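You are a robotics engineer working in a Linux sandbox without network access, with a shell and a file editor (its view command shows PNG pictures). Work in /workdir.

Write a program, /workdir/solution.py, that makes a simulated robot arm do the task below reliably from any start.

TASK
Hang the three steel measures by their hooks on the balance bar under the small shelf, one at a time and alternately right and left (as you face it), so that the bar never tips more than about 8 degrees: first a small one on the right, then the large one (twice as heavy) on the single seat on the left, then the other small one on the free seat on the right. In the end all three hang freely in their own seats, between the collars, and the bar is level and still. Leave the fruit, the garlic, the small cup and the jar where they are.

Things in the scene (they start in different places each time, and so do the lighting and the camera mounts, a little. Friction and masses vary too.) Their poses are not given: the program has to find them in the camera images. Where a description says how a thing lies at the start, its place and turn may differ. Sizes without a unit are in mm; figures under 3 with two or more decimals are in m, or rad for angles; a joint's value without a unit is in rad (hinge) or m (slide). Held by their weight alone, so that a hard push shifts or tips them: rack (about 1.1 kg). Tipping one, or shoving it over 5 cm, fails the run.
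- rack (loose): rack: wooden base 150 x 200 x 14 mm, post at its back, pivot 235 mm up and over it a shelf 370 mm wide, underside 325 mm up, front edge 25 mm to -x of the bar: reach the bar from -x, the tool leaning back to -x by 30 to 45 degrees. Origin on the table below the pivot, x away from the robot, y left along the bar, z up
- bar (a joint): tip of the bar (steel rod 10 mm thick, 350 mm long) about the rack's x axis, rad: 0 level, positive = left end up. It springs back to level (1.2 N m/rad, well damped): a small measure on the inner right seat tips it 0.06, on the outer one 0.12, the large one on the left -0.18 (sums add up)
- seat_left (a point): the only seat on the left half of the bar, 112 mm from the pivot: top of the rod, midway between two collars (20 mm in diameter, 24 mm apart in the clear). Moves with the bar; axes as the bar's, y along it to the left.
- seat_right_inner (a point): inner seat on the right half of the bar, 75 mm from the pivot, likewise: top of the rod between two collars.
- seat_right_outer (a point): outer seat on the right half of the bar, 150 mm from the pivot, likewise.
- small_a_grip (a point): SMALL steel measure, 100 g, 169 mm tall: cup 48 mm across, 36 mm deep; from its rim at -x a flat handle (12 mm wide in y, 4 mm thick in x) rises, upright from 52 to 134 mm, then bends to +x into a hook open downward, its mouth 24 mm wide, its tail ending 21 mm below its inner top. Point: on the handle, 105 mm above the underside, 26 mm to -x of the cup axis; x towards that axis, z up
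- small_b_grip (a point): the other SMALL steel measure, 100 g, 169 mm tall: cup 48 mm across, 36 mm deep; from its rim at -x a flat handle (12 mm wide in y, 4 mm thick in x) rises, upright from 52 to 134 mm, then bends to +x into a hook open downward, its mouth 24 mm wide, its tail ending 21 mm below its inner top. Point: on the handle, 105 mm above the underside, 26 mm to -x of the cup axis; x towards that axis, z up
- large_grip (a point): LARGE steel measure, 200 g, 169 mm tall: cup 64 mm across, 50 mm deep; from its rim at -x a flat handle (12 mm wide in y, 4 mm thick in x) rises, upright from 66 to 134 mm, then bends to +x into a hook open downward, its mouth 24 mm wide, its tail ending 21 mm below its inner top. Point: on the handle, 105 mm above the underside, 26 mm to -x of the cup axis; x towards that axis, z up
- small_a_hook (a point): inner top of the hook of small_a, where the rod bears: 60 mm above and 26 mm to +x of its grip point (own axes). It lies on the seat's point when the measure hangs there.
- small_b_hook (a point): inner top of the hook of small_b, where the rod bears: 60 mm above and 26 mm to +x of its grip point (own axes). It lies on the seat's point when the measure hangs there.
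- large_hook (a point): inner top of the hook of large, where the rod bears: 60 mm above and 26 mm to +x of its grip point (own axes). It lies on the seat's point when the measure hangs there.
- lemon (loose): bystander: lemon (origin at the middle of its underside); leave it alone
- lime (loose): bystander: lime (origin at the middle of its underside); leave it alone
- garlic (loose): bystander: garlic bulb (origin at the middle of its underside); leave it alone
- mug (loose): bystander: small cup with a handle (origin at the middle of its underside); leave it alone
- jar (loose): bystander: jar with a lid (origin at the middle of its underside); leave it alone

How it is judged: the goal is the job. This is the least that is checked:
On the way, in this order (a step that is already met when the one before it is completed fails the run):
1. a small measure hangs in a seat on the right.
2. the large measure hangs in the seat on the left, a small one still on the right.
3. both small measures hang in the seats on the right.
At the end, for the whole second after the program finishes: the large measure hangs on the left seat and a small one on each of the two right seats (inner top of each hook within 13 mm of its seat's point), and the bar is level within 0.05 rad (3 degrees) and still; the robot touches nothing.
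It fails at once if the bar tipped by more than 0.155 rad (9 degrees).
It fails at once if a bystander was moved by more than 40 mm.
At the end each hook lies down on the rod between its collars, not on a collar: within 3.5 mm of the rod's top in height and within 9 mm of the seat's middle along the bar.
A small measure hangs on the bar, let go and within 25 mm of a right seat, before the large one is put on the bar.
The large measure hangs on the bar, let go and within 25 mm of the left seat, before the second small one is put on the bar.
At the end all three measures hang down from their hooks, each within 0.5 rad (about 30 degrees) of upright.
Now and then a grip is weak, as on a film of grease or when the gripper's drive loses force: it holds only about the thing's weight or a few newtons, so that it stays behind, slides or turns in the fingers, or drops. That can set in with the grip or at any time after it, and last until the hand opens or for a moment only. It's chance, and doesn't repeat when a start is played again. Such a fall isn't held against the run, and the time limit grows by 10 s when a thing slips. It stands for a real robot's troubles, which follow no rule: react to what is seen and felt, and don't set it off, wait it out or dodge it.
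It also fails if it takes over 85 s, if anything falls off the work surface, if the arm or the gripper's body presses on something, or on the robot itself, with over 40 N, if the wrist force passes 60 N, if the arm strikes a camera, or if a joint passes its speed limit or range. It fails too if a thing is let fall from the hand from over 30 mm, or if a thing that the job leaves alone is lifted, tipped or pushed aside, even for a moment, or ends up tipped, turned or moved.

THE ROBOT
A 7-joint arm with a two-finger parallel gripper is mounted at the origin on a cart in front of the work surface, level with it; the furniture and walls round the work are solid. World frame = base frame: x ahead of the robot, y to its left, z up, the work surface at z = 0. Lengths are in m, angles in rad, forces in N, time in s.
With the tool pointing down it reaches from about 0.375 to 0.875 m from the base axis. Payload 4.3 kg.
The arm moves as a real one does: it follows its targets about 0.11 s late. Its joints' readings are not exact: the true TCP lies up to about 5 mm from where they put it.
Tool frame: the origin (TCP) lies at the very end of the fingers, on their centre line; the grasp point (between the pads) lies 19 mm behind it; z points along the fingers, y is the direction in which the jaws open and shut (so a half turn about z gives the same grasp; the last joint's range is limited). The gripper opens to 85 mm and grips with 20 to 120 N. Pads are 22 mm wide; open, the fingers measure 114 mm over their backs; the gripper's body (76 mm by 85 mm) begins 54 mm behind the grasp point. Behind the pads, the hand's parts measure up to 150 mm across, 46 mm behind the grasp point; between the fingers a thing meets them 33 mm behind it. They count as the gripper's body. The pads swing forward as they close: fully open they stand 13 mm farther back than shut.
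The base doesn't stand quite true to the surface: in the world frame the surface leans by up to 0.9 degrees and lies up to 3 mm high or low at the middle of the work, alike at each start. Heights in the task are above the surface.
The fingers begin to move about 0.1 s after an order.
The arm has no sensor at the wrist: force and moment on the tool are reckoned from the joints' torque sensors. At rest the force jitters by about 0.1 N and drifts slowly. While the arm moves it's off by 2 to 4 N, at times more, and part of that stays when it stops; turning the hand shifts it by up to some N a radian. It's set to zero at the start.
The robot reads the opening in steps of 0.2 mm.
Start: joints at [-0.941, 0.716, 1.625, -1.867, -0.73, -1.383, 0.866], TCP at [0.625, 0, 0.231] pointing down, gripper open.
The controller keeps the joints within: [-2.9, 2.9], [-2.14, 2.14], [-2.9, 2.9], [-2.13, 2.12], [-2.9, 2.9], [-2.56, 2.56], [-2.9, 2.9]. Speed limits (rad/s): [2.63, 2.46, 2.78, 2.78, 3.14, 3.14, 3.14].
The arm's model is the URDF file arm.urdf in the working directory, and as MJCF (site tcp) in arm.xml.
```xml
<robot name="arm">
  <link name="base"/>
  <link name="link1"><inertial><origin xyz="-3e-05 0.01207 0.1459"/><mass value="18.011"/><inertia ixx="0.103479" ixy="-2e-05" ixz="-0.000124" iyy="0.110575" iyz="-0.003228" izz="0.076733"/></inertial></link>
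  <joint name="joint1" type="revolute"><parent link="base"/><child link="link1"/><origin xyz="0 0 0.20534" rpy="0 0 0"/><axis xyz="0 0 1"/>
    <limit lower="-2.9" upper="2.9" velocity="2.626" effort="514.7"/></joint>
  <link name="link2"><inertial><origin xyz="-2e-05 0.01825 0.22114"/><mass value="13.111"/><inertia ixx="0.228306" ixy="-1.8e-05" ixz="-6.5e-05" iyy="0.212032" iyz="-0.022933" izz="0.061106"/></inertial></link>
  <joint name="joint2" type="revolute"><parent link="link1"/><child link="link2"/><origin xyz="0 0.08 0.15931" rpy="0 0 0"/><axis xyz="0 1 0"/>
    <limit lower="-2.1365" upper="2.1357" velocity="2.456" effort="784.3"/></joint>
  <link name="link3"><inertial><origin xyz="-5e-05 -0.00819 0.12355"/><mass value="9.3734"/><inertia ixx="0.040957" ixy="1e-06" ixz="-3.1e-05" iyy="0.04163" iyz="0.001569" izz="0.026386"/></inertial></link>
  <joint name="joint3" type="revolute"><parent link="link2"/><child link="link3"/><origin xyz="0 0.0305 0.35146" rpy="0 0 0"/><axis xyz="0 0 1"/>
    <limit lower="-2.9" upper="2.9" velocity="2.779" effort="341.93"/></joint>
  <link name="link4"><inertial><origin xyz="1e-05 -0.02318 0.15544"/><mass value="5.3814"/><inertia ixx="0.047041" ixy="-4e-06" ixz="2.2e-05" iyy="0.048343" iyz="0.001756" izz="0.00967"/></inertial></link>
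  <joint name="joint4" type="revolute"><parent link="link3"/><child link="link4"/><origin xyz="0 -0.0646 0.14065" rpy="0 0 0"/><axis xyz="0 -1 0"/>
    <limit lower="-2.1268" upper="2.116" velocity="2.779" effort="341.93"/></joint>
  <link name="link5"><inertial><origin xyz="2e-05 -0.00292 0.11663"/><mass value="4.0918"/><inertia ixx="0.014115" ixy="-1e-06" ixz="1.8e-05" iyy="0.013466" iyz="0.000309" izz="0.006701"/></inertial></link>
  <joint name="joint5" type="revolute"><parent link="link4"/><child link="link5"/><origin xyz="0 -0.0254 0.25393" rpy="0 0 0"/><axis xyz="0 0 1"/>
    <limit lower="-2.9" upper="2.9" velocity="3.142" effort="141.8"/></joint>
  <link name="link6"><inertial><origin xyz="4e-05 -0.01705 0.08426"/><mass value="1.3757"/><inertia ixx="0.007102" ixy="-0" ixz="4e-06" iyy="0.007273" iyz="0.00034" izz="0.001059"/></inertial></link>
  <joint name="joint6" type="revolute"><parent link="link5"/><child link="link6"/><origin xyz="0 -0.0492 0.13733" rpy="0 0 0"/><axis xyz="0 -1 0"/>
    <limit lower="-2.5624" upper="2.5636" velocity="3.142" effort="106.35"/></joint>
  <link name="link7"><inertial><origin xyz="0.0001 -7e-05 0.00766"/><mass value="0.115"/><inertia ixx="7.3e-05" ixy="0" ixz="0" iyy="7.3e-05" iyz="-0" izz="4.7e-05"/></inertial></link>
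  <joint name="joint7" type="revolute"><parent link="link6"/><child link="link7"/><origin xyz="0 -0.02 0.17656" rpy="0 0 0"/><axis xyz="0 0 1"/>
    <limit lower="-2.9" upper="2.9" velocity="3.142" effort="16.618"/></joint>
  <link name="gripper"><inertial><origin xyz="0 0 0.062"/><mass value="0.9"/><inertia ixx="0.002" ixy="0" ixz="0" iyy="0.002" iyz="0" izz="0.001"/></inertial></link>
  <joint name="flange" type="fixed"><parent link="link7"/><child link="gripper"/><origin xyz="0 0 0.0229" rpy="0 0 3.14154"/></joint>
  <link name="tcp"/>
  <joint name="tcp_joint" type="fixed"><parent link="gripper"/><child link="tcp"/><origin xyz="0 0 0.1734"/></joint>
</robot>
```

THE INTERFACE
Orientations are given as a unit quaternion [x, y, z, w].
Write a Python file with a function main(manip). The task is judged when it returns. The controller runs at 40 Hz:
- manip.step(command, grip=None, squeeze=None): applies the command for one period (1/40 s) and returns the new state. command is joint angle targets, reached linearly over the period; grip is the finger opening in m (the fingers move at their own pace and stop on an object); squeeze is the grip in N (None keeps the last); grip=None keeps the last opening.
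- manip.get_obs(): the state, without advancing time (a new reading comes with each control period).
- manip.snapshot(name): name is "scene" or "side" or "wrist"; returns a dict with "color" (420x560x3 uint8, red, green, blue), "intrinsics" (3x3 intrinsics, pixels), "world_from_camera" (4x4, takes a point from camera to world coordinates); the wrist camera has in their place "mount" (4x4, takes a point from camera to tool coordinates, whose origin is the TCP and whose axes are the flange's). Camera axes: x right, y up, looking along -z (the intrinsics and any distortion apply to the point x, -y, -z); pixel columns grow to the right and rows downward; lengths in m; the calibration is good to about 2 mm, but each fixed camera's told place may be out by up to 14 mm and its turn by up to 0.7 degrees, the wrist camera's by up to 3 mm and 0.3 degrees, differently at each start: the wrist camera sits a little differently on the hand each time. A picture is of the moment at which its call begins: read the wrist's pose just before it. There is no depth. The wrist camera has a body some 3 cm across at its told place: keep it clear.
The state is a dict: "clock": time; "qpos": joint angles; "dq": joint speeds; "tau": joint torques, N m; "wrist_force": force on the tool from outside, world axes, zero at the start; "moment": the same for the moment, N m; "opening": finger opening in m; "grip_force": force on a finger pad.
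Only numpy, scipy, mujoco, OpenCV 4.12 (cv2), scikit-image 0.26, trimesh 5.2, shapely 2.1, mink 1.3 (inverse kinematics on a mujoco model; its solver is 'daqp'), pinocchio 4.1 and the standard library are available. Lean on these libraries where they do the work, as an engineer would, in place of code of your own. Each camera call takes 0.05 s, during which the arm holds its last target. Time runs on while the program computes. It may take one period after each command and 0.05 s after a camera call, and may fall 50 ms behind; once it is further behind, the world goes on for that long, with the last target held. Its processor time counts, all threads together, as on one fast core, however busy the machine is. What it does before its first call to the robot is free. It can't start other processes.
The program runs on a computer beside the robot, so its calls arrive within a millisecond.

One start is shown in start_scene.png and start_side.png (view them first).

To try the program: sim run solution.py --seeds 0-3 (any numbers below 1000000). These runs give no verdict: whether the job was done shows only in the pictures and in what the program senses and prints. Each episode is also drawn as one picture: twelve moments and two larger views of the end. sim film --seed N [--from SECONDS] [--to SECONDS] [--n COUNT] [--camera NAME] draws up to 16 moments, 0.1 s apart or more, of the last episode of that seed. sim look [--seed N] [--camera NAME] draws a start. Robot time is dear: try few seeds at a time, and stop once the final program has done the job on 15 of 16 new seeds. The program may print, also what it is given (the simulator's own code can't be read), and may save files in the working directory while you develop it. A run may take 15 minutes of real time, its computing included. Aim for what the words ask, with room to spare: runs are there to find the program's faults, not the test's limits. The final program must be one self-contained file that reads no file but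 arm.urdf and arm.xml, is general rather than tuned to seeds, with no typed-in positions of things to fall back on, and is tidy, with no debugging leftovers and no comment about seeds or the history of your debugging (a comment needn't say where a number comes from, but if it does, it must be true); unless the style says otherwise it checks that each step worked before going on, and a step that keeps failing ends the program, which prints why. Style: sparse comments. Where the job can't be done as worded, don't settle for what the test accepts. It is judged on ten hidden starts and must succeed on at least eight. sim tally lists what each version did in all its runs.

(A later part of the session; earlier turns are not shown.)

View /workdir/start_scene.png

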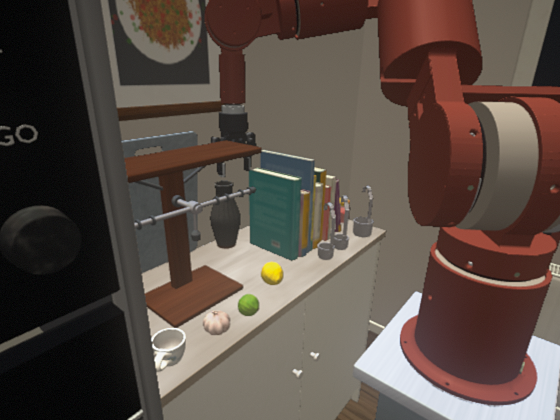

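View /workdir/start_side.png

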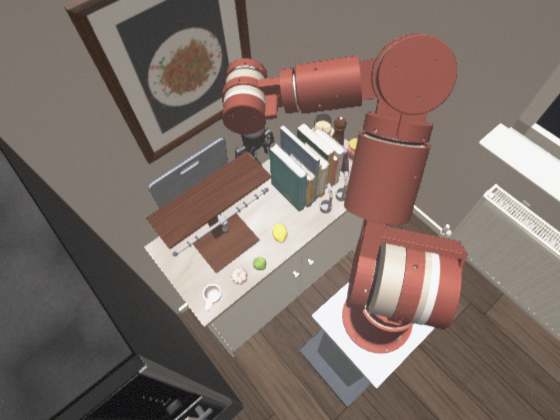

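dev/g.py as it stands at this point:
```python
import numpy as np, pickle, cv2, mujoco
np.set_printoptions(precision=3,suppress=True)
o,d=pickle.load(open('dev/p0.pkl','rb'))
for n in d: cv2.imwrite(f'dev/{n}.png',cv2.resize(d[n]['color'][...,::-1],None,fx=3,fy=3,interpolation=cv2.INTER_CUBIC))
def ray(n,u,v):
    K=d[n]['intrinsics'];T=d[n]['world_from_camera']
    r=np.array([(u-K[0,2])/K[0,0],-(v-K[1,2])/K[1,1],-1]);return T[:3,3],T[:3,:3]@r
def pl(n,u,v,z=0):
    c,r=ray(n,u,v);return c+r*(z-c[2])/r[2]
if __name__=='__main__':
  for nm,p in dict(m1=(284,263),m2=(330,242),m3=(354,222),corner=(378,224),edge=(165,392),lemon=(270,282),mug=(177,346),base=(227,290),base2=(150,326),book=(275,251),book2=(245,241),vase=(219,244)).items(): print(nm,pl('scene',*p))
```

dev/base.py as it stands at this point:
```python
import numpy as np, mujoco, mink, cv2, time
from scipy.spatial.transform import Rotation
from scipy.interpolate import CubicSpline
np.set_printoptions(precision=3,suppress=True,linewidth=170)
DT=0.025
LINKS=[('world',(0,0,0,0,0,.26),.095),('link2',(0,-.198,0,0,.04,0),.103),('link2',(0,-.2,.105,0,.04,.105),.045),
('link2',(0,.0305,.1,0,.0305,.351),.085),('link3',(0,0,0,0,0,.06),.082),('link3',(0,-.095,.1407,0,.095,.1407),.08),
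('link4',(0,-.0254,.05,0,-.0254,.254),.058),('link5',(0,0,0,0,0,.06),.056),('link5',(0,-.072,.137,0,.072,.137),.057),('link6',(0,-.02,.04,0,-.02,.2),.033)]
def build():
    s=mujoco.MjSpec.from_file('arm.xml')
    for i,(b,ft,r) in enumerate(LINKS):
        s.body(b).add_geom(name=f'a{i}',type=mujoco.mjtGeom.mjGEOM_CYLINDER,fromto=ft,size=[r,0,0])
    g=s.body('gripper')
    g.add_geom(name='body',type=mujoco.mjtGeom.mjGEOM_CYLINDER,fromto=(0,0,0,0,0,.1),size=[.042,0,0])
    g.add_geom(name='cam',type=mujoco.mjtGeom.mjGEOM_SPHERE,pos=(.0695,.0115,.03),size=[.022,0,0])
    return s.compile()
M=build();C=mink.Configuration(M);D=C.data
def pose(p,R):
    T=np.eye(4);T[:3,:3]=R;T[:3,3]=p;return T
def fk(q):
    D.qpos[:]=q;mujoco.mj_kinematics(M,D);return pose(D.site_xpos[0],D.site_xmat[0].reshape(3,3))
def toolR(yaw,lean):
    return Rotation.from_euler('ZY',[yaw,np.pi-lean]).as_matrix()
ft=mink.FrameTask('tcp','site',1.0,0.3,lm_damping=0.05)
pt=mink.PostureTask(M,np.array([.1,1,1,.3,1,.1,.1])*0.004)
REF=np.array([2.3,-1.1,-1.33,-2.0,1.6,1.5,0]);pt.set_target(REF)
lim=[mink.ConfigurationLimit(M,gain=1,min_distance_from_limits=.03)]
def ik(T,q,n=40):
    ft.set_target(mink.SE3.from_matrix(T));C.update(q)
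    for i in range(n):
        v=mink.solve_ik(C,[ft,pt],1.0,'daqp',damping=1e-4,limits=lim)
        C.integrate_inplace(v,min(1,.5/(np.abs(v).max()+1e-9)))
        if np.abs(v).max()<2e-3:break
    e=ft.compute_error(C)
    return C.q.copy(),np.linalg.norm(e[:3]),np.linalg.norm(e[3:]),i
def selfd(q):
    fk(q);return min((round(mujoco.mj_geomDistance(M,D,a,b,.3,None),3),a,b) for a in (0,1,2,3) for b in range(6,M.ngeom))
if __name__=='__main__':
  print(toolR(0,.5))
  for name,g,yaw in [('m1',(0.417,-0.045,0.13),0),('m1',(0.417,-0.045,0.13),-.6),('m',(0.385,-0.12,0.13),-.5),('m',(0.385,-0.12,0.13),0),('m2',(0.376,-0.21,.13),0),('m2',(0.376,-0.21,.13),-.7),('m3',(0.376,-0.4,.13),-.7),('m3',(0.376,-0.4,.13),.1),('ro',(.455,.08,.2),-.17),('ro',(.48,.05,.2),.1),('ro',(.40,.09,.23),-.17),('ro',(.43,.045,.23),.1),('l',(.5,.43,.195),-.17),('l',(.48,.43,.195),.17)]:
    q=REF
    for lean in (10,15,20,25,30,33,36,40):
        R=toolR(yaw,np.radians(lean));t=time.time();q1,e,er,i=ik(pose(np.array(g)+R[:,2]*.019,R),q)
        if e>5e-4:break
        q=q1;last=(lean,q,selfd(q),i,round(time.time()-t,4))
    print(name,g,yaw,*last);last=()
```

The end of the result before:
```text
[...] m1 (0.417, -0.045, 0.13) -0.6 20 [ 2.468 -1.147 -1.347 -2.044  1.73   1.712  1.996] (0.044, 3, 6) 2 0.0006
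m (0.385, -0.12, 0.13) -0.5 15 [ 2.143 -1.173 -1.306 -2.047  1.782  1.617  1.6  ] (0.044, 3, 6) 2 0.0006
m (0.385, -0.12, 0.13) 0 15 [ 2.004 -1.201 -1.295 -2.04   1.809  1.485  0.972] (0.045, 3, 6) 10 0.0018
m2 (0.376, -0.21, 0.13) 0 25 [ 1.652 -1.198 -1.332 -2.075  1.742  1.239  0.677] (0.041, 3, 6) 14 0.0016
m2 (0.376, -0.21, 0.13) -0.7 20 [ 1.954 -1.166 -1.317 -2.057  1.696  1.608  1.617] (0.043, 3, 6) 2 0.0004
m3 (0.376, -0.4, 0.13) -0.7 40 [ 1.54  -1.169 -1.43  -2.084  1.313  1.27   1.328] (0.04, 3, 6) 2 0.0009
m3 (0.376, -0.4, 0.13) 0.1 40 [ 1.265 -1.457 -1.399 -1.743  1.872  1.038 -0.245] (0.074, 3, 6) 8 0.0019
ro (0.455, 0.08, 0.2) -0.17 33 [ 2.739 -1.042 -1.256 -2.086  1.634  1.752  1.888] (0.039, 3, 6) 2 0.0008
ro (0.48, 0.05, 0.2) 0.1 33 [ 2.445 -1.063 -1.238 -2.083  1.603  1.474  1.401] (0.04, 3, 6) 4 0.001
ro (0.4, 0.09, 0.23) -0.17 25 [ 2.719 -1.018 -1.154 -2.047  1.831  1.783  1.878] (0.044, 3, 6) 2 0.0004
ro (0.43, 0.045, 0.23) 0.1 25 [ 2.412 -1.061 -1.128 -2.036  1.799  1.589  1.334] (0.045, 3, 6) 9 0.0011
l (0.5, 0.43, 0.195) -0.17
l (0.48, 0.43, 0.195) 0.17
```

```bash
cd /workdir; cat > dev/t1.py <<'E'
from base import *
q=REF
for yaw in(-.19,0,.19):
 q=REF
 for y in np.arange(.1,.47,.06):
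  for _ in range(2):
    R=toolR(yaw,np.radians(32));q,e,er,i=ik(pose(np.array([.47,y,.2])+R[:,2]*.019,R),q)
  print(yaw,round(y,2),q,round(e,4),selfd(q))
q0=np.array([-0.941, 0.716, 1.625, -1.867, -0.73, -1.383, 0.866])
pt.set_target(q0);T=fk(q0);T[:3,3]=(.62,-.03,.42);qa=ik(T,q0)[0];print(qa)
pt.set_target(REF);qb=ik(pose((.36,-.08,.33),toolR(0,.17)),REF)[0];print(qb)
for b4,b1 in((0,0),(.7,0),(.3,-.5)):
  print(b4,b1)
  for s in np.linspace(0,1,11):
    q=qa+(qb-qa)*s;q[3]+=b4*4*s*(1-s);q[0]+=b1*4*s*(1-s);T=fk(q);print(T[:3,3],D.body('link6').xpos,D.body('link4').xpos,selfd(q))
E
python dev/t1.py
```

```text
-0.19 0.1 [ 2.797 -1.053 -1.289 -2.016  1.626  1.767  1.884] 0.0 (0.047, 3, 6)
-0.19 0.16 [ 2.87  -0.812 -1.541 -1.936  1.79   1.471  1.998] 0.0382 (0.056, 3, 6)
-0.19 0.22 [ 2.87  -0.842 -1.522 -1.855  1.793  1.471  2.031] 0.0778 (0.064, 3, 6)
-0.19 0.28 [ 2.87  -0.889 -1.493 -1.791  1.769  1.471  2.046] 0.1172 (0.07, 3, 6)
-0.19 0.34 [ 2.87  -0.905 -1.484 -1.752  1.746  1.414  2.041] 0.1531 (0.073, 3, 6)
-0.19 0.4 [ 2.87  -0.916 -1.484 -1.73   1.725  1.335  2.028] 0.1863 (0.075, 3, 6)
-0.19 0.46 [ 2.87  -0.939 -1.484 -1.717  1.697  1.259  2.016] 0.2194 (0.076, 3, 6)
0 0.1 [ 2.683 -1.064 -1.247 -2.056  1.608  1.649  1.66 ] 0.0 (0.043, 3, 6)
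0 0.16 [ 2.87  -1.063 -1.288 -1.998  1.599  1.709  1.761] 0.0007 (0.049, 3, 6)
0 0.22 [ 2.87  -0.733 -1.605 -1.93   1.807  1.235  1.818] 0.0522 (0.057, 3, 6)
0 0.28 [ 2.87  -0.77  -1.579 -1.859  1.8    1.235  1.844] 0.0914 (0.064, 3, 6)
0 0.34 [ 2.87  -0.823 -1.55  -1.801  1.774  1.235  1.856] 0.1304 (0.069, 3, 6)
0 0.4 [ 2.87  -0.886 -1.52  -1.756  1.729  1.235  1.866] 0.1722 (0.073, 3, 6)
0 0.46 [ 2.87  -0.935 -1.505 -1.733  1.686  1.197  1.859] 0.2101 (0.075, 3, 6)
0.19 0.1 [ 2.561 -1.064 -1.237 -2.071  1.619  1.492  1.41 ] 0.0 (0.041, 3, 6)
0.19 0.16 [ 2.761 -1.046 -1.282 -2.027  1.605  1.552  1.54 ] 0.0 (0.046, 3, 6)
0.19 0.22 [ 2.87  -1.188 -1.162 -1.955  1.511  1.764  1.598] 0.0277 (0.054, 3, 6)
0.19 0.28 [ 2.87  -1.218 -1.114 -1.874  1.476  1.764  1.627] 0.0793 (0.062, 3, 6)
0.19 0.34 [ 2.87  -1.294 -1.052 -1.822  1.419  1.764  1.592] 0.1215 (0.067, 3, 6)
0.19 0.4 [ 2.87  -1.391 -0.981 -1.795  1.349  1.753  1.523] 0.1609 (0.07, 3, 6)
0.19 0.46 [ 2.87  -1.477 -0.942 -1.788  1.3    1.697  1.434] 0.1907 (0.07, 3, 6)
[-1.055  0.558  1.804 -1.543 -0.547 -1.717  0.699]
[ 2.074 -1.026 -0.947 -1.777  2.138  1.874  0.987]
0 0
[ 0.62 -0.03  0.42] [ 0.607 -0.015  0.793] [ 0.264 -0.211  0.749] (0.086, 3, 6)
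[0.62  0.206 0.407] [0.585 0.136 0.772] [ 0.258 -0.09   0.793] (0.085, 3, 6)
[0.592 0.409 0.448] [0.512 0.248 0.775] [0.199 0.008 0.828] (0.083, 3, 6)
[0.549 0.559 0.556] [0.408 0.312 0.799] [0.102 0.063 0.851] (0.082, 3, 6)
[0.489 0.622 0.73 ] [0.29  0.324 0.834] [-0.008  0.061  0.859] (0.081, 3, 6)
[0.424 0.558 0.925] [0.18  0.282 0.869] [-0.102  0.002  0.85 ] (0.08, 3, 6)
[0.393 0.368 1.048] [0.102 0.194 0.891] [-0.156 -0.1    0.823] (0.078, 3, 6)
[0.426 0.132 1.017] [0.078 0.081 0.89 ] [-0.153 -0.22   0.78 ] (0.077, 3, 6)
[ 0.486 -0.033  0.819] [ 0.115 -0.024  0.859] [-0.092 -0.331  0.722] (0.075, 3, 6)
[ 0.479 -0.079  0.544] [ 0.203 -0.089  0.796] [ 0.017 -0.405  0.652] (0.073, 3, 6)
[ 0.36 -0.08  0.33] [ 0.313 -0.091  0.7  ] [ 0.153 -0.427  0.575] (0.071, 3, 6)
0.7 0
[ 0.62 -0.03  0.42] [ 0.607 -0.015  0.793] [ 0.264 -0.211  0.749] (0.086, 3, 6)
[0.704 0.22  0.524] [0.601 0.099 0.862] [ 0.258 -0.09   0.793] (0.1, 3, 6)
[0.709 0.441 0.719] [0.525 0.205 0.943] [0.199 0.008 0.828] (0.112, 3, 6)
[0.603 0.579 0.974] [0.394 0.273 1.022] [0.102 0.063 0.851] (0.12, 3, 6)
[0.419 0.573 1.224] [0.238 0.278 1.083] [-0.008  0.061  0.859] (0.125, 3, 6)
[0.255 0.408 1.397] [0.1   0.215 1.118] [-0.102  0.002  0.85 ] (0.125, 3, 6)
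[0.212 0.147 1.435] [0.02  0.099 1.118] [-0.156 -0.1    0.823] (0.121, 3, 6)
[ 0.317 -0.086  1.306] [ 0.024 -0.033  1.08 ] [-0.153 -0.22   0.78 ] (0.114, 3, 6)
[ 0.476 -0.177  1.015] [ 0.106 -0.13   0.998] [-0.092 -0.331  0.722] (0.102, 3, 6)
[ 0.519 -0.124  0.639] [ 0.226 -0.151  0.869] [ 0.017 -0.405  0.652] (0.088, 3, 6)
[ 0.36 -0.08  0.33] [ 0.313 -0.091  0.7  ] [ 0.153 -0.427  0.575] (0.071, 3, 6)
0.3 -0.5
[ 0.62 -0.03  0.42] [ 0.607 -0.015  0.793] [ 0.264 -0.211  0.749] (0.086, 3, 6)
[0.686 0.094 0.455] [0.606 0.014 0.811] [ 0.237 -0.135  0.793] (0.091, 3, 6)
[0.755 0.208 0.558] [0.572 0.059 0.848] [ 0.191 -0.054  0.828] (0.095, 3, 6)
[0.781 0.298 0.731] [0.502 0.112 0.897] [0.119 0.016 0.851] (0.097, 3, 6)
[0.723 0.338 0.948] [0.397 0.155 0.946] [0.021 0.058 0.859] (0.098, 3, 6)
[0.582 0.284 1.145] [0.269 0.162 0.984] [-0.089  0.051  0.85 ] (0.097, 3, 6)
[0.434 0.113 1.237] [0.147 0.114 0.998] [-0.184 -0.016  0.823] (0.095, 3, 6)
[ 0.38  -0.108  1.158] [0.075 0.015 0.981] [-0.23  -0.138  0.78 ] (0.091, 3, 6)
[ 0.437 -0.235  0.91 ] [ 0.09  -0.096  0.924] [-0.191 -0.285  0.722] (0.086, 3, 6)
[ 0.472 -0.183  0.585] [ 0.191 -0.15   0.829] [-0.056 -0.402  0.652] (0.081, 3, 6)
[ 0.36 -0.08  0.33] [ 0.313 -0.091  0.7  ] [ 0.153 -0.427  0.575] (0.071, 3, 6)
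```

```bash
cd /workdir; cat > dev/t2.py <<'E'
from g import *
a=cv2.imread('dev/side.png');b=cv2.imread('dev/scene.png')
f=lambda x:(255*(x/255.)**.5).astype(np.uint8)
cv2.imwrite('dev/t.png',np.hstack([f(a[:,:900]),f(b[:,:700])]))
E
python dev/t2.py
```

View /workdir/dev/t.png

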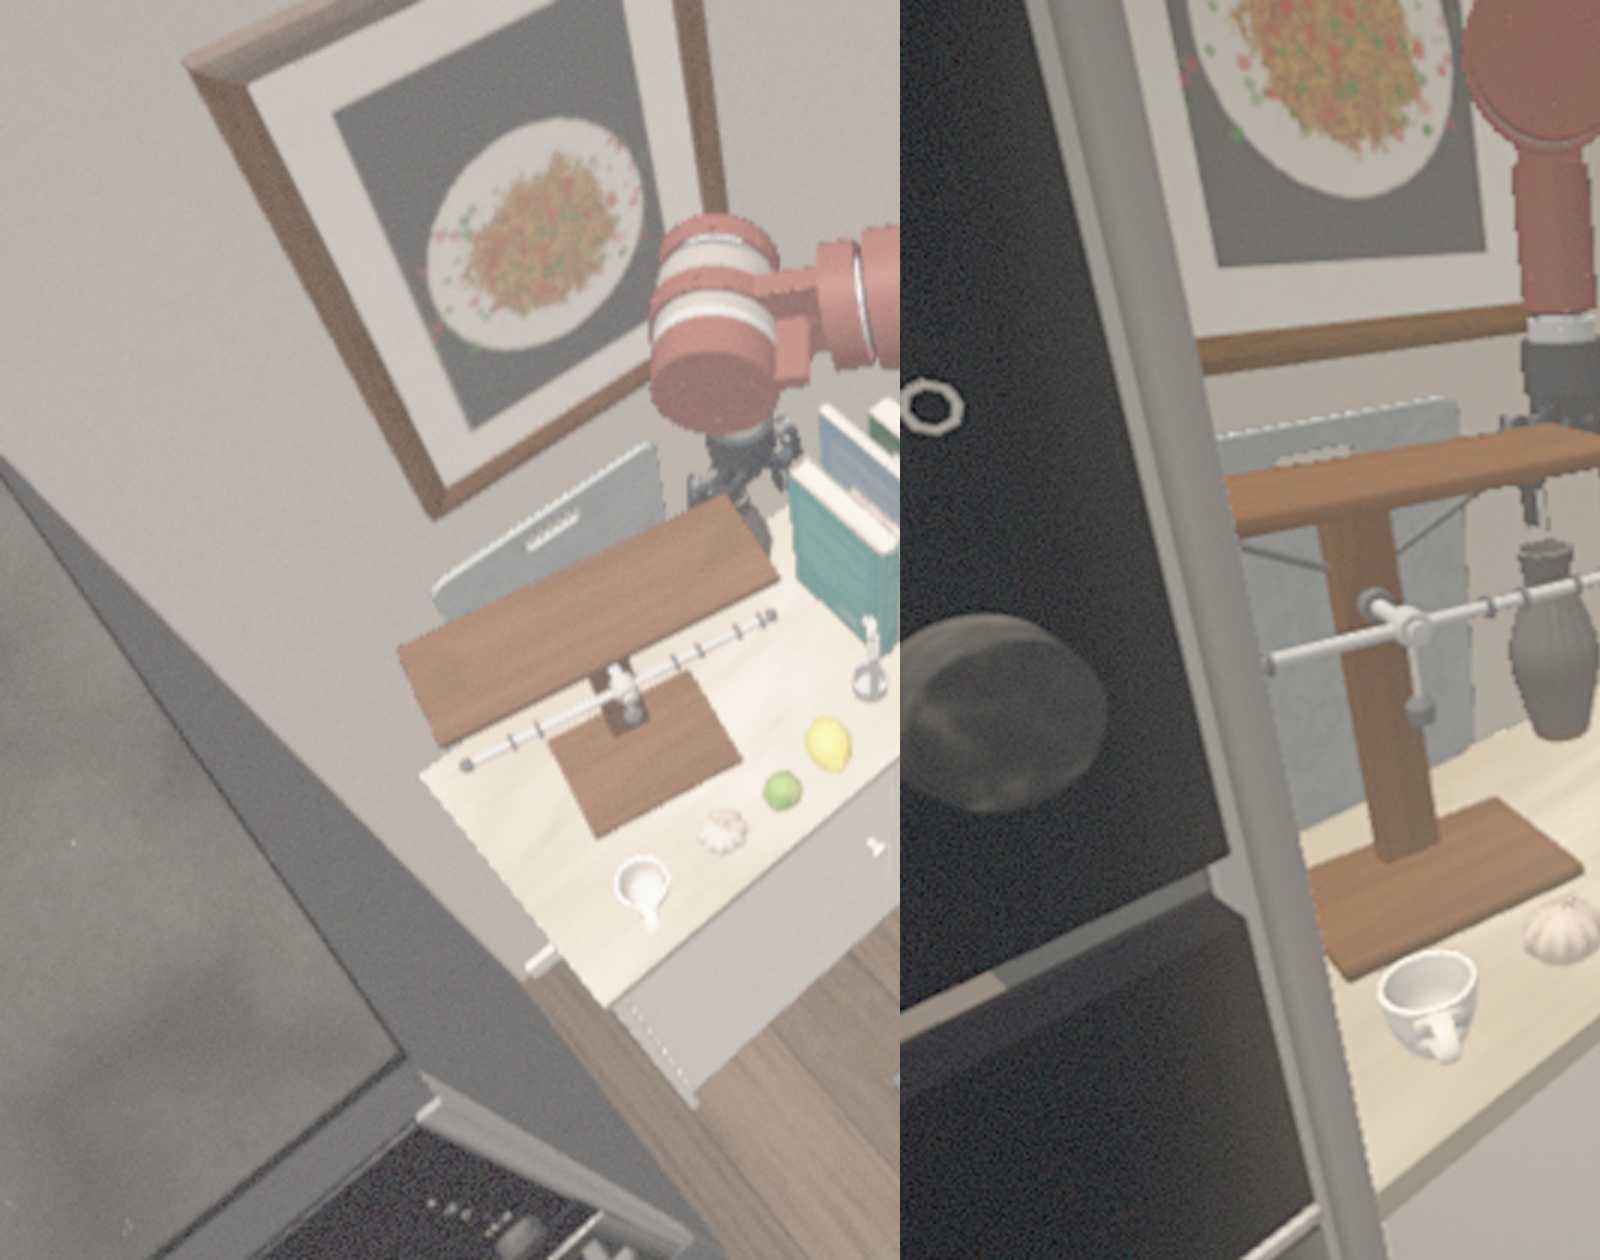

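```bash
cd /workdir; python - <<'E'
s=open('dev/base.py').read()
s=s.replace("    return s.compile()","    s.worldbody.add_geom(name='fridge',type=mujoco.mjtGeom.mjGEOM_BOX,pos=(.42,.84,0),size=[.33,.3,.9])\n    return s.compile()")
s=s.replace("REF=np.array([2.3,-1.1,-1.33,-2.0,1.6,1.5,0])","REF=np.array([.6,1.0,-1.2,-2.0,1.7,-1.0,1])")
s=s.replace("lim=[","lim=[mink.CollisionAvoidanceLimit(M,[(['a3','a4','a5','a6','a7','a8','a9'],['fridge'])],gain=1,minimum_distance_from_collisions=.03,collision_detection_distance=.3),")
s=s[:s.index('def selfd')]+'''
G=lambda n:M.geom(n).id
def dist(A,B):return min((round(mujoco.mj_geomDistance(M,D,G(a),G(b),.3,None),3),a,b) for a in A for b in B)
def selfd(q):
    fk(q);return dist(['a0','a1','a2','a3'],['a7','a8','a9','body','cam']),dist(['a3','a4','a5','a6','a7','a8','a9'],['fridge'])
'''
open('dev/base.py','w').write(s)
E
cat > dev/t3.py <<'E'
from base import *
def ml(g,yaw):
    q=REF;last=()
    for lean in [0,5]+list(range(10,41,1)):
        R=toolR(yaw,np.radians(lean));q1,e,er,i=ik(pose(np.array(g)+R[:,2]*.019,R),q)
        if e>5e-4 and lean>9:break
        q=q1;last=(lean,q,selfd(q),i)
    return last
for name,g,yaw in [('m1',(0.417,-0.045,0.13),0),('m1',(0.417,-0.045,0.13),-.6),('m',(0.385,-0.12,0.13),-.5),('m',(0.385,-0.12,0.13),-.9),('m2',(0.376,-0.21,.13),0),('m2',(0.376,-0.21,.13),-.7),('m3',(0.376,-0.4,.13),-.7),('m3',(0.376,-0.4,.13),.1)]:
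    print(name,g,yaw,*ml(g,yaw))
for rx,ry,yaw in[(.5,.2,-.17),(.5,.2,.17),(.5,.26,-.17),(.5,.32,-.17),(.5,.32,.17),(.55,.32,-.17)]:
  for s in(-.15,-.075,.112):
    g=np.array([rx,ry,.235])+Rotation.from_euler('z',yaw).apply([-.03,s,0]);print(rx,ry,yaw,s,*ml(g,yaw))
E
python dev/t3.py
```

```text
m1 (0.417, -0.045, 0.13) 0 20 [ 0.605  1.046 -1.221 -2.091  1.639 -0.982  1.625] ((0.101, 'a2', 'a9'), (0.088, 'a5', 'fridge')) 1
m1 (0.417, -0.045, 0.13) -0.6 23 [ 0.855  1.014 -1.139 -2.09   1.489 -0.608  2.548] ((0.106, 'a2', 'a9'), (0.03, 'a5', 'fridge')) 1
m (0.385, -0.12, 0.13) -0.5 18 [ 0.539  1.077 -1.247 -2.096  1.572 -0.894  2.072] ((0.096, 'a2', 'a9'), (0.106, 'a5', 'fridge')) 3
m (0.385, -0.12, 0.13) -0.9 23 [ 0.72   1.179 -1.283 -2.097  1.553 -0.773  2.652] ((0.095, 'a2', 'a9'), (0.042, 'a5', 'fridge')) 6
m2 (0.376, -0.21, 0.13) 0 27 [-0.038  1.114 -1.236 -2.097  1.745 -1.305  0.986] ((0.101, 'a2', 'a9'), (0.3, 'a3', 'fridge')) 10
m2 (0.376, -0.21, 0.13) -0.7 22 [ 0.323  1.056 -1.214 -2.09   1.647 -0.828  2.017] ((0.104, 'a2', 'a9'), (0.183, 'a5', 'fridge')) 2
m3 (0.376, -0.4, 0.13) -0.7 40 [-0.278  1.049 -1.078 -2.09   2.13  -1.011  1.202] ((0.107, 'a2', 'a8'), (0.3, 'a3', 'fridge')) 1
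m3 (0.376, -0.4, 0.13) 0.1 40 [-0.634  1.151 -1.043 -1.753  1.707 -1.516  0.715] ((0.17, 'a3', 'a7'), (0.3, 'a3', 'fridge')) 1
0.5 0.2 -0.17 -0.15 33 [ 1.22   0.909 -1.351 -2.089  1.497 -0.63   2.342] ((0.099, 'a2', 'a9'), (0.03, 'a5', 'fridge')) 2
0.5 0.2 -0.17 -0.075 5 [ 1.001  0.91  -1.176 -1.671  0.953 -1.122  2.87 ] ((0.183, 'a3', 'a7'), (0.03, 'a5', 'fridge')) 2
0.5 0.2 -0.17 0.112 5 [ 1.335  1.123 -1.376 -1.661  1.305 -1.125  2.87 ] ((0.185, 'a3', 'a7'), (0.03, 'a5', 'fridge')) 18
0.5 0.2 0.17 -0.15 39 [ 0.856  0.872 -1.306 -2.097  1.827 -0.925  1.515] ((0.105, 'a2', 'a9'), (0.061, 'a5', 'fridge')) 1
0.5 0.2 0.17 -0.075 39 [ 1.128  0.861 -1.295 -2.097  1.812 -0.739  1.734] ((0.106, 'a2', 'a9'), (0.035, 'a5', 'fridge')) 1
0.5 0.2 0.17 0.112 40 [ 1.631  1.073 -1.322 -1.931  1.562 -0.555  2.542] ((0.144, 'a3', 'a7'), (0.122, 'a8', 'fridge')) 4
0.5 0.26 -0.17 -0.15 5 [ 1.016  0.903 -1.188 -1.702  0.941 -1.109  2.87 ] ((0.178, 'a3', 'a7'), (0.03, 'a5', 'fridge')) 2
0.5 0.26 -0.17 -0.075 5 [ 1.047  0.89  -1.149 -1.668  0.998 -1.114  2.87 ] ((0.184, 'a3', 'a7'), (0.03, 'a5', 'fridge')) 2
0.5 0.26 -0.17 0.112 5 [ 1.02   1.44  -1.755 -1.353  1.644 -1.776  2.87 ] ((0.234, 'a3', 'a7'), (-0.015, 'a5', 'fridge')) 1
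0.5 0.32 -0.17 -0.15 5 [ 1.065  0.884 -1.166 -1.699  0.988 -1.106  2.87 ] ((0.179, 'a3', 'a7'), (0.03, 'a5', 'fridge')) 2
0.5 0.32 -0.17 -0.075 5 [ 1.178  0.892 -1.174 -1.708  1.08  -1.054  2.87 ] ((0.177, 'a3', 'a7'), (0.03, 'a5', 'fridge')) 9
0.5 0.32 -0.17 0.112 5 [ 1.387  1.32  -1.551 -1.563  1.575 -1.304  2.87 ] ((0.2, 'a3', 'a7'), (0.033, 'a5', 'fridge')) 39
0.5 0.32 0.17 -0.15 40 [ 1.235  0.894 -1.274 -2.047  1.805 -0.656  1.876] ((0.127, 'a2', 'a9'), (0.038, 'a5', 'fridge')) 2
0.5 0.32 0.17 -0.075 40 [ 1.441  0.97  -1.283 -1.981  1.691 -0.569  2.207] ((0.137, 'a3', 'a7'), (0.101, 'a5', 'fridge')) 4
0.5 0.32 0.17 0.112 5 [ 1.351  1.212 -1.415 -1.416  1.304 -1.34   2.87 ] ((0.224, 'a3', 'a7'), (0.029, 'a5', 'fridge')) 4
0.55 0.32 -0.17 -0.15 5 [ 0.959  0.931 -1.138 -1.577  0.994 -1.156  2.87 ] ((0.198, 'a3', 'a7'), (0.03, 'a5', 'fridge')) 2
0.55 0.32 -0.17 -0.075 5 [ 0.989  0.914 -1.085 -1.551  1.044 -1.132  2.87 ] ((0.202, 'a3', 'a7'), (0.03, 'a5', 'fridge')) 2
0.55 0.32 -0.17 0.112 5 [ 1.423  1.307 -1.555 -1.516  1.609 -1.18   2.87 ] ((0.208, 'a3', 'a7'), (0.027, 'a8', 'fridge')) 39
```

```bash
cd /workdir; sed -i 's/np.array(\[.1,1,1,.3,1,.1,.1\])/np.array([.1,.5,.3,.3,2,.1,.7])/; s/REF=np.array(\[.6,1.0,-1.2,-2.0,1.7,-1.0,1\])/REF=np.array([.6,.7,-.7,-2.0,1.85,-.5,1.7])/' dev/base.py; cat >> dev/t3.py <<'E'
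print()
for rx,ry,yaw in[(.5,.2,-.17),(.5,.2,.17),(.5,.32,-.17),(.55,.32,.17),(.55,.32,-.17)]:
  for s in(-.15,.112):
    g=np.array([rx,ry,.235])+Rotation.from_euler('z',yaw).apply([-.03,s,0]);q=REF;print(rx,ry,yaw,s)
    a=np.r_[.38,-.2,.32,0,.3];b=np.r_[g,yaw,.55]
    for i,u in enumerate(np.linspace(0,1,21)):
        x=a+(b-a)*u;R=toolR(*x[3:]);q,e,er,n=ik(pose(x[:3]+R[:,2]*.019,R),q)
        if i%4==0:print('   ',q,round(e,4),selfd(q),n)
E
python dev/t3.py
```

```text
m1 (0.417, -0.045, 0.13) 0 20 [ 0.596  1.277 -1.417 -2.091  1.748 -1.27   1.592] ((0.095, 'a2', 'a9'), (0.08, 'a5', 'fridge')) 15
m1 (0.417, -0.045, 0.13) -0.6 23 [ 0.796  1.531 -1.593 -2.092  1.791 -1.266  2.405] ((0.099, 'a2', 'a9'), (0.03, 'a5', 'fridge')) 1
m (0.385, -0.12, 0.13) -0.5 18 [ 0.504  1.368 -1.492 -2.097  1.722 -1.26   1.999] ((0.091, 'a2', 'a9'), (0.116, 'a5', 'fridge')) 10
m (0.385, -0.12, 0.13) -0.9 23 [ 0.692  1.389 -1.463 -2.097  1.677 -1.038  2.581] ((0.092, 'a2', 'a9'), (0.049, 'a5', 'fridge')) 11
m2 (0.376, -0.21, 0.13) 0 27 [-0.034  1.177 -1.291 -2.097  1.772 -1.383  0.984] ((0.098, 'a2', 'a9'), (0.3, 'a3', 'fridge')) 1
m2 (0.376, -0.21, 0.13) -0.7 22 [ 0.318  1.283 -1.409 -2.089  1.758 -1.112  1.986] ((0.098, 'a2', 'a9'), (0.187, 'a5', 'fridge')) 17
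m3 (0.376, -0.4, 0.13) -0.7 40 [-0.317  0.972 -0.996 -2.097  2.12  -0.928  1.146] ((0.11, 'a2', 'a8'), (0.3, 'a3', 'fridge')) 3
m3 (0.376, -0.4, 0.13) 0.1 40 [-0.6    1.288 -1.203 -1.746  1.817 -1.688  0.726] ((0.172, 'a3', 'a7'), (0.3, 'a3', 'fridge')) 2
0.5 0.2 -0.17 -0.15 33 [ 1.219  0.909 -1.351 -2.09   1.499 -0.63   2.34 ] ((0.099, 'a2', 'a9'), (0.03, 'a5', 'fridge')) 2
0.5 0.2 -0.17 -0.075 5 [ 1.001  0.91  -1.176 -1.671  0.953 -1.122  2.87 ] ((0.183, 'a3', 'a7'), (0.03, 'a5', 'fridge')) 2
0.5 0.2 -0.17 0.112 5 [ 1.336  1.124 -1.377 -1.661  1.306 -1.125  2.87 ] ((0.185, 'a3', 'a7'), (0.03, 'a5', 'fridge')) 20
0.5 0.2 0.17 -0.15 39 [ 0.855  0.855 -1.292 -2.097  1.821 -0.904  1.513] ((0.105, 'a2', 'a9'), (0.064, 'a5', 'fridge')) 38
0.5 0.2 0.17 -0.075 39 [ 1.128  0.863 -1.296 -2.097  1.813 -0.74   1.734] ((0.105, 'a2', 'a9'), (0.035, 'a5', 'fridge')) 4
0.5 0.2 0.17 0.112 40 [ 1.577  1.362 -1.594 -1.937  1.782 -0.933  2.466] ((0.143, 'a3', 'a7'), (0.087, 'a6', 'fridge')) 12
0.5 0.26 -0.17 -0.15 5 [ 1.016  0.903 -1.188 -1.702  0.941 -1.109  2.87 ] ((0.178, 'a3', 'a7'), (0.03, 'a5', 'fridge')) 2
0.5 0.26 -0.17 -0.075 5 [ 1.047  0.89  -1.149 -1.669  0.998 -1.114  2.87 ] ((0.184, 'a3', 'a7'), (0.03, 'a5', 'fridge')) 3
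0.5 0.26 -0.17 0.112 5 [ 1.03   1.432 -1.743 -1.358  1.633 -1.759  2.87 ] ((0.233, 'a3', 'a7'), (-0.017, 'a5', 'fridge')) 1
0.5 0.32 -0.17 -0.15 5 [ 1.065  0.884 -1.166 -1.699  0.988 -1.106  2.87 ] ((0.179, 'a3', 'a7'), (0.03, 'a5', 'fridge')) 2
0.5 0.32 -0.17 -0.075 5 [ 1.277  0.98  -1.285 -1.73   1.154 -1.071  2.87 ] ((0.174, 'a3', 'a7'), (0.03, 'a5', 'fridge')) 24
0.5 0.32 -0.17 0.112 5 [ 1.351  1.189 -1.387 -1.531  1.43  -1.199  2.87 ] ((0.206, 'a3', 'a7'), (0.032, 'a5', 'fridge')) 39
0.5 0.32 0.17 -0.15 40 [ 1.235  0.893 -1.273 -2.047  1.805 -0.655  1.875] ((0.127, 'a2', 'a9'), (0.039, 'a5', 'fridge')) 12
0.5 0.32 0.17 -0.075 40 [ 1.432  1.135 -1.432 -1.982  1.788 -0.776  2.192] ((0.137, 'a3', 'a7'), (0.071, 'a5', 'fridge')) 17
0.5 0.32 0.17 0.112 5 [ 1.363  1.253 -1.46  -1.404  1.331 -1.367  2.87 ] ((0.226, 'a3', 'a7'), (0.018, 'a8', 'fridge')) 3
0.55 0.32 -0.17 -0.15 5 [ 0.959  0.931 -1.138 -1.577  0.995 -1.156  2.87 ] ((0.198, 'a3', 'a7'), (0.03, 'a5', 'fridge')) 2
0.55 0.32 -0.17 -0.075 5 [ 0.989  0.914 -1.085 -1.552  1.044 -1.132  2.87 ] ((0.202, 'a3', 'a7'), (0.03, 'a5', 'fridge')) 2
0.55 0.32 -0.17 0.112 5 [ 1.005  1.431 -1.71  -1.251  1.705 -1.704  2.87 ] ((0.25, 'a3', 'a7'), (-0.015, 'a5', 'fridge')) 2

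0.5 0.2 -0.17 -0.15
    [-0.099  1.422 -2.054 -1.805  1.609 -2.102  1.287] 0.0 ((0.132, 'a2', 'cam'), (0.3, 'a3', 'fridge')) 39
    [ 0.028  1.461 -2.072 -1.913  1.655 -2.097  1.373] 0.0 ((0.113, 'a2', 'cam'), (0.3, 'a3', 'fridge')) 11
    [ 0.25   1.441 -2.011 -1.995  1.682 -1.954  1.534] 0.0 ((0.098, 'a2', 'cam'), (0.202, 'a5', 'fridge')) 15
    [ 0.504  1.419 -1.937 -2.054  1.717 -1.768  1.728] 0.0 ((0.097, 'a2', 'cam'), (0.108, 'a5', 'fridge')) 18
    [ 0.774  1.395 -1.845 -2.085  1.747 -1.536  1.947] 0.0 ((0.111, 'a2', 'a9'), (0.035, 'a5', 'fridge')) 18
    [ 0.684  1.734 -2.155 -2.097  1.931 -1.92   2.141] 0.0076 ((0.12, 'a3', 'a7'), (0.03, 'a5', 'fridge')) 2
0.5 0.2 -0.17 0.112
    [-0.099  1.422 -2.054 -1.805  1.609 -2.102  1.287] 0.0 ((0.132, 'a2', 'cam'), (0.3, 'a3', 'fridge')) 39
    [ 0.168  1.478 -2.105 -1.944  1.654 -2.087  1.486] 0.0 ((0.107, 'a2', 'cam'), (0.233, 'a5', 'fridge')) 15
    [ 0.523  1.527 -2.107 -2.002  1.717 -1.963  1.833] 0.0 ((0.112, 'a2', 'cam'), (0.086, 'a5', 'fridge')) 17
    [ 0.673  1.735 -2.309 -2.01   1.884 -2.094  2.196] 0.0 ((0.11, 'a3', 'cam'), (0.03, 'a5', 'fridge')) 2
    [ 0.715  1.927 -2.595 -1.962  2.099 -2.239  2.638] 0.0001 ((0.101, 'a3', 'cam'), (0.03, 'a5', 'fridge')) 2
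    [ 0.75   2.001 -2.736 -1.901  2.26  -2.256  2.87 ] 0.0279 ((0.132, 'a3', 'cam'), (0.03, 'a5', 'fridge')) 2
0.5 0.2 0.17 -0.15
    [-0.099  1.422 -2.054 -1.805  1.609 -2.102  1.287] 0.0 ((0.132, 'a2', 'cam'), (0.3, 'a3', 'fridge')) 39
    [ 0.019  1.462 -2.062 -1.883  1.671 -2.11   1.333] 0.0 ((0.125, 'a2', 'cam'), (0.3, 'a3', 'fridge')) 9
    [ 0.223  1.431 -1.976 -1.933  1.703 -1.975  1.438] 0.0 ((0.12, 'a2', 'cam'), (0.216, 'a5', 'fridge')) 14
    [ 0.44   1.375 -1.864 -1.967  1.731 -1.79   1.55 ] 0.0 ((0.128, 'a2', 'cam'), (0.139, 'a5', 'fridge')) 16
    [ 0.648  1.297 -1.73  -1.984  1.755 -1.564  1.648] 0.0 ((0.137, 'a3', 'a7'), (0.083, 'a5', 'fridge')) 16
    [ 0.805  1.249 -1.622 -1.99   1.802 -1.384  1.716] 0.0 ((0.136, 'a3', 'a7'), (0.03, 'a5', 'fridge')) 1
0.5 0.2 0.17 0.112
    [-0.099  1.422 -2.054 -1.805  1.609 -2.102  1.287] 0.0 ((0.132, 'a2', 'cam'), (0.3, 'a3', 'fridge')) 39
    [ 0.159  1.45  -2.072 -1.947  1.628 -2.074  1.39 ] 0.0 ((0.099, 'a2', 'cam'), (0.239, 'a5', 'fridge')) 15
    [ 0.504  1.464 -2.047 -2.024  1.678 -1.952  1.627] 0.0 ((0.092, 'a2', 'cam'), (0.098, 'a5', 'fridge')) 16
    [ 0.677  1.644 -2.198 -2.064  1.834 -2.078  1.873] 0.0 ((0.115, 'a3', 'cam'), (0.03, 'a5', 'fridge')) 3
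    [ 0.695  1.869 -2.498 -2.076  2.088 -2.322  2.221] 0.0001 ((0.07, 'a3', 'cam'), (0.03, 'a5', 'fridge')) 2
    [ 0.754  2.007 -2.726 -2.028  2.346 -2.363  2.65 ] 0.0001 ((0.096, 'a3', 'cam'), (0.03, 'a5', 'fridge')) 2
0.5 0.32 -0.17 -0.15
    [-0.099  1.422 -2.054 -1.805  1.609 -2.102  1.287] 0.0 ((0.132, 'a2', 'cam'), (0.3, 'a3', 'fridge')) 39
    [ 0.094  1.46  -2.08  -1.937  1.643 -2.084  1.411] 0.0 ((0.105, 'a2', 'cam'), (0.269, 'a5', 'fridge')) 14
    [ 0.38   1.468 -2.051 -2.024  1.68  -1.953  1.64 ] 0.0 ((0.092, 'a2', 'cam'), (0.145, 'a5', 'fridge')) 15
    [ 0.695  1.497 -2.014 -2.063  1.73  -1.785  1.934] 0.0 ((0.101, 'a2', 'cam'), (0.037, 'a5', 'fridge')) 18
    [ 0.679  1.779 -2.309 -2.097  1.912 -2.085  2.189] 0.0016 ((0.104, 'a3', 'cam'), (0.03, 'a5', 'fridge')) 2
    [ 0.729  1.96  -2.532 -2.091  2.065 -2.191  2.543] 0.0001 ((0.088, 'a3', 'cam'), (0.03, 'a5', 'fridge')) 2
0.5 0.32 -0.17 0.112
    [-0.099  1.422 -2.054 -1.805  1.609 -2.102  1.287] 0.0 ((0.132, 'a2', 'cam'), (0.3, 'a3', 'fridge')) 39
    [ 0.232  1.485 -2.121 -1.961  1.649 -2.082  1.534] 0.0 ((0.103, 'a2', 'cam'), (0.203, 'a5', 'fridge')) 16
    [ 0.635  1.572 -2.159 -1.998  1.731 -1.98   1.97 ] 0.0 ((0.123, 'a2', 'cam'), (0.045, 'a5', 'fridge')) 19
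    [ 0.686  1.84  -2.522 -1.977  1.983 -2.259  2.428] 0.0001 ((0.081, 'a3', 'cam'), (0.03, 'a5', 'fridge')) 2
    [ 0.73   1.96  -2.785 -1.887  2.228 -2.345  2.87 ] 0.0156 ((0.113, 'a3', 'cam'), (0.03, 'a5', 'fridge')) 2
    [ 0.751  2.003 -2.827 -1.862  2.401 -2.315  2.87 ] 0.0873 ((0.143, 'a3', 'cam'), (0.03, 'a5', 'fridge')) 2
0.55 0.32 0.17 -0.15
    [-0.099  1.422 -2.054 -1.805  1.609 -2.102  1.287] 0.0 ((0.132, 'a2', 'cam'), (0.3, 'a3', 'fridge')) 39
    [ 0.087  1.473 -2.078 -1.889  1.681 -2.106  1.401] 0.0 ((0.125, 'a2', 'cam'), (0.272, 'a5', 'fridge')) 12
    [ 0.369  1.452 -1.996 -1.923  1.726 -1.942  1.598] 0.0 ((0.129, 'a2', 'cam'), (0.153, 'a5', 'fridge')) 16
    [ 0.653  1.408 -1.877 -1.919  1.757 -1.711  1.802] 0.0 ((0.146, 'a3', 'a7'), (0.064, 'a5', 'fridge')) 16
    [ 0.871  1.39  -1.778 -1.885  1.795 -1.512  1.975] 0.0 ((0.151, 'a3', 'a7'), (0.018, 'a5', 'fridge')) 7
    [ 1.002  1.447 -1.749 -1.827  1.871 -1.416  2.12 ] 0.0 ((0.159, 'a3', 'a7'), (-0.012, 'a5', 'fridge')) 4
0.55 0.32 0.17 0.112
    [-0.099  1.422 -2.054 -1.805  1.609 -2.102  1.287] 0.0 ((0.132, 'a2', 'cam'), (0.3, 'a3', 'fridge')) 39
    [ 0.222  1.471 -2.098 -1.947  1.647 -2.083  1.466] 0.0 ((0.104, 'a2', 'cam'), (0.209, 'a5', 'fridge')) 16
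    [ 0.63   1.515 -2.086 -1.983  1.724 -1.949  1.817] 0.0 ((0.117, 'a2', 'cam'), (0.052, 'a5', 'fridge')) 20
    [ 0.676  1.79  -2.421 -1.985  2.005 -2.252  2.175] 0.0001 ((0.09, 'a3', 'cam'), (0.03, 'a5', 'fridge')) 2
    [ 0.724  1.949 -2.711 -1.914  2.323 -2.348  2.668] 0.0001 ((0.114, 'a3', 'cam'), (0.03, 'a5', 'fridge')) 2
    [ 0.762  2.021 -2.825 -1.836  2.559 -2.277  2.87 ] 0.0314 ((0.158, 'a3', 'a7'), (0.03, 'a5', 'fridge')) 2
0.55 0.32 -0.17 -0.15
    [-0.099  1.422 -2.054 -1.805  1.609 -2.102  1.287] 0.0 ((0.132, 'a2', 'cam'), (0.3, 'a3', 'fridge')) 39
    [ 0.096  1.474 -2.091 -1.919  1.665 -2.094  1.442] 0.0 ((0.115, 'a2', 'cam'), (0.267, 'a5', 'fridge')) 14
    [ 0.39   1.482 -2.05  -1.982  1.711 -1.947  1.701] 0.0 ((0.111, 'a2', 'cam'), (0.14, 'a5', 'fridge')) 17
    [ 0.705  1.493 -1.982 -1.994  1.751 -1.739  2.005] 0.0 ((0.128, 'a2', 'cam'), (0.036, 'a5', 'fridge')) 17
    [ 0.681  1.785 -2.283 -2.018  1.971 -2.032  2.273] 0.0 ((0.129, 'a3', 'cam'), (0.03, 'a5', 'fridge')) 2
    [ 0.726  1.951 -2.485 -1.982  2.127 -2.102  2.621] 0.0001 ((0.131, 'a3', 'cam'), (0.03, 'a5', 'fridge')) 2
0.55 0.32 -0.17 0.112
    [-0.099  1.422 -2.054 -1.805  1.609 -2.102  1.287] 0.0 ((0.132, 'a2', 'cam'), (0.3, 'a3', 'fridge')) 39
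    [ 0.23   1.499 -2.131 -1.942  1.672 -2.094  1.564] 0.0 ((0.113, 'a2', 'cam'), (0.204, 'a5', 'fridge')) 16
    [ 0.651  1.563 -2.129 -1.95   1.749 -1.937  2.025] 0.0 ((0.139, 'a2', 'cam'), (0.041, 'a5', 'fridge')) 20
    [ 0.685  1.836 -2.495 -1.912  2.027 -2.209  2.486] 0.0001 ((0.105, 'a3', 'cam'), (0.03, 'a5', 'fridge')) 2
    [ 0.723  1.947 -2.722 -1.814  2.264 -2.263  2.87 ] 0.0192 ((0.144, 'a3', 'cam'), (0.03, 'a5', 'fridge')) 1
    [ 0.746  1.993 -2.754 -1.769  2.448 -2.196  2.87 ] 0.0823 ((0.168, 'a3', 'a7'), (0.03, 'a5', 'fridge')) 2
```

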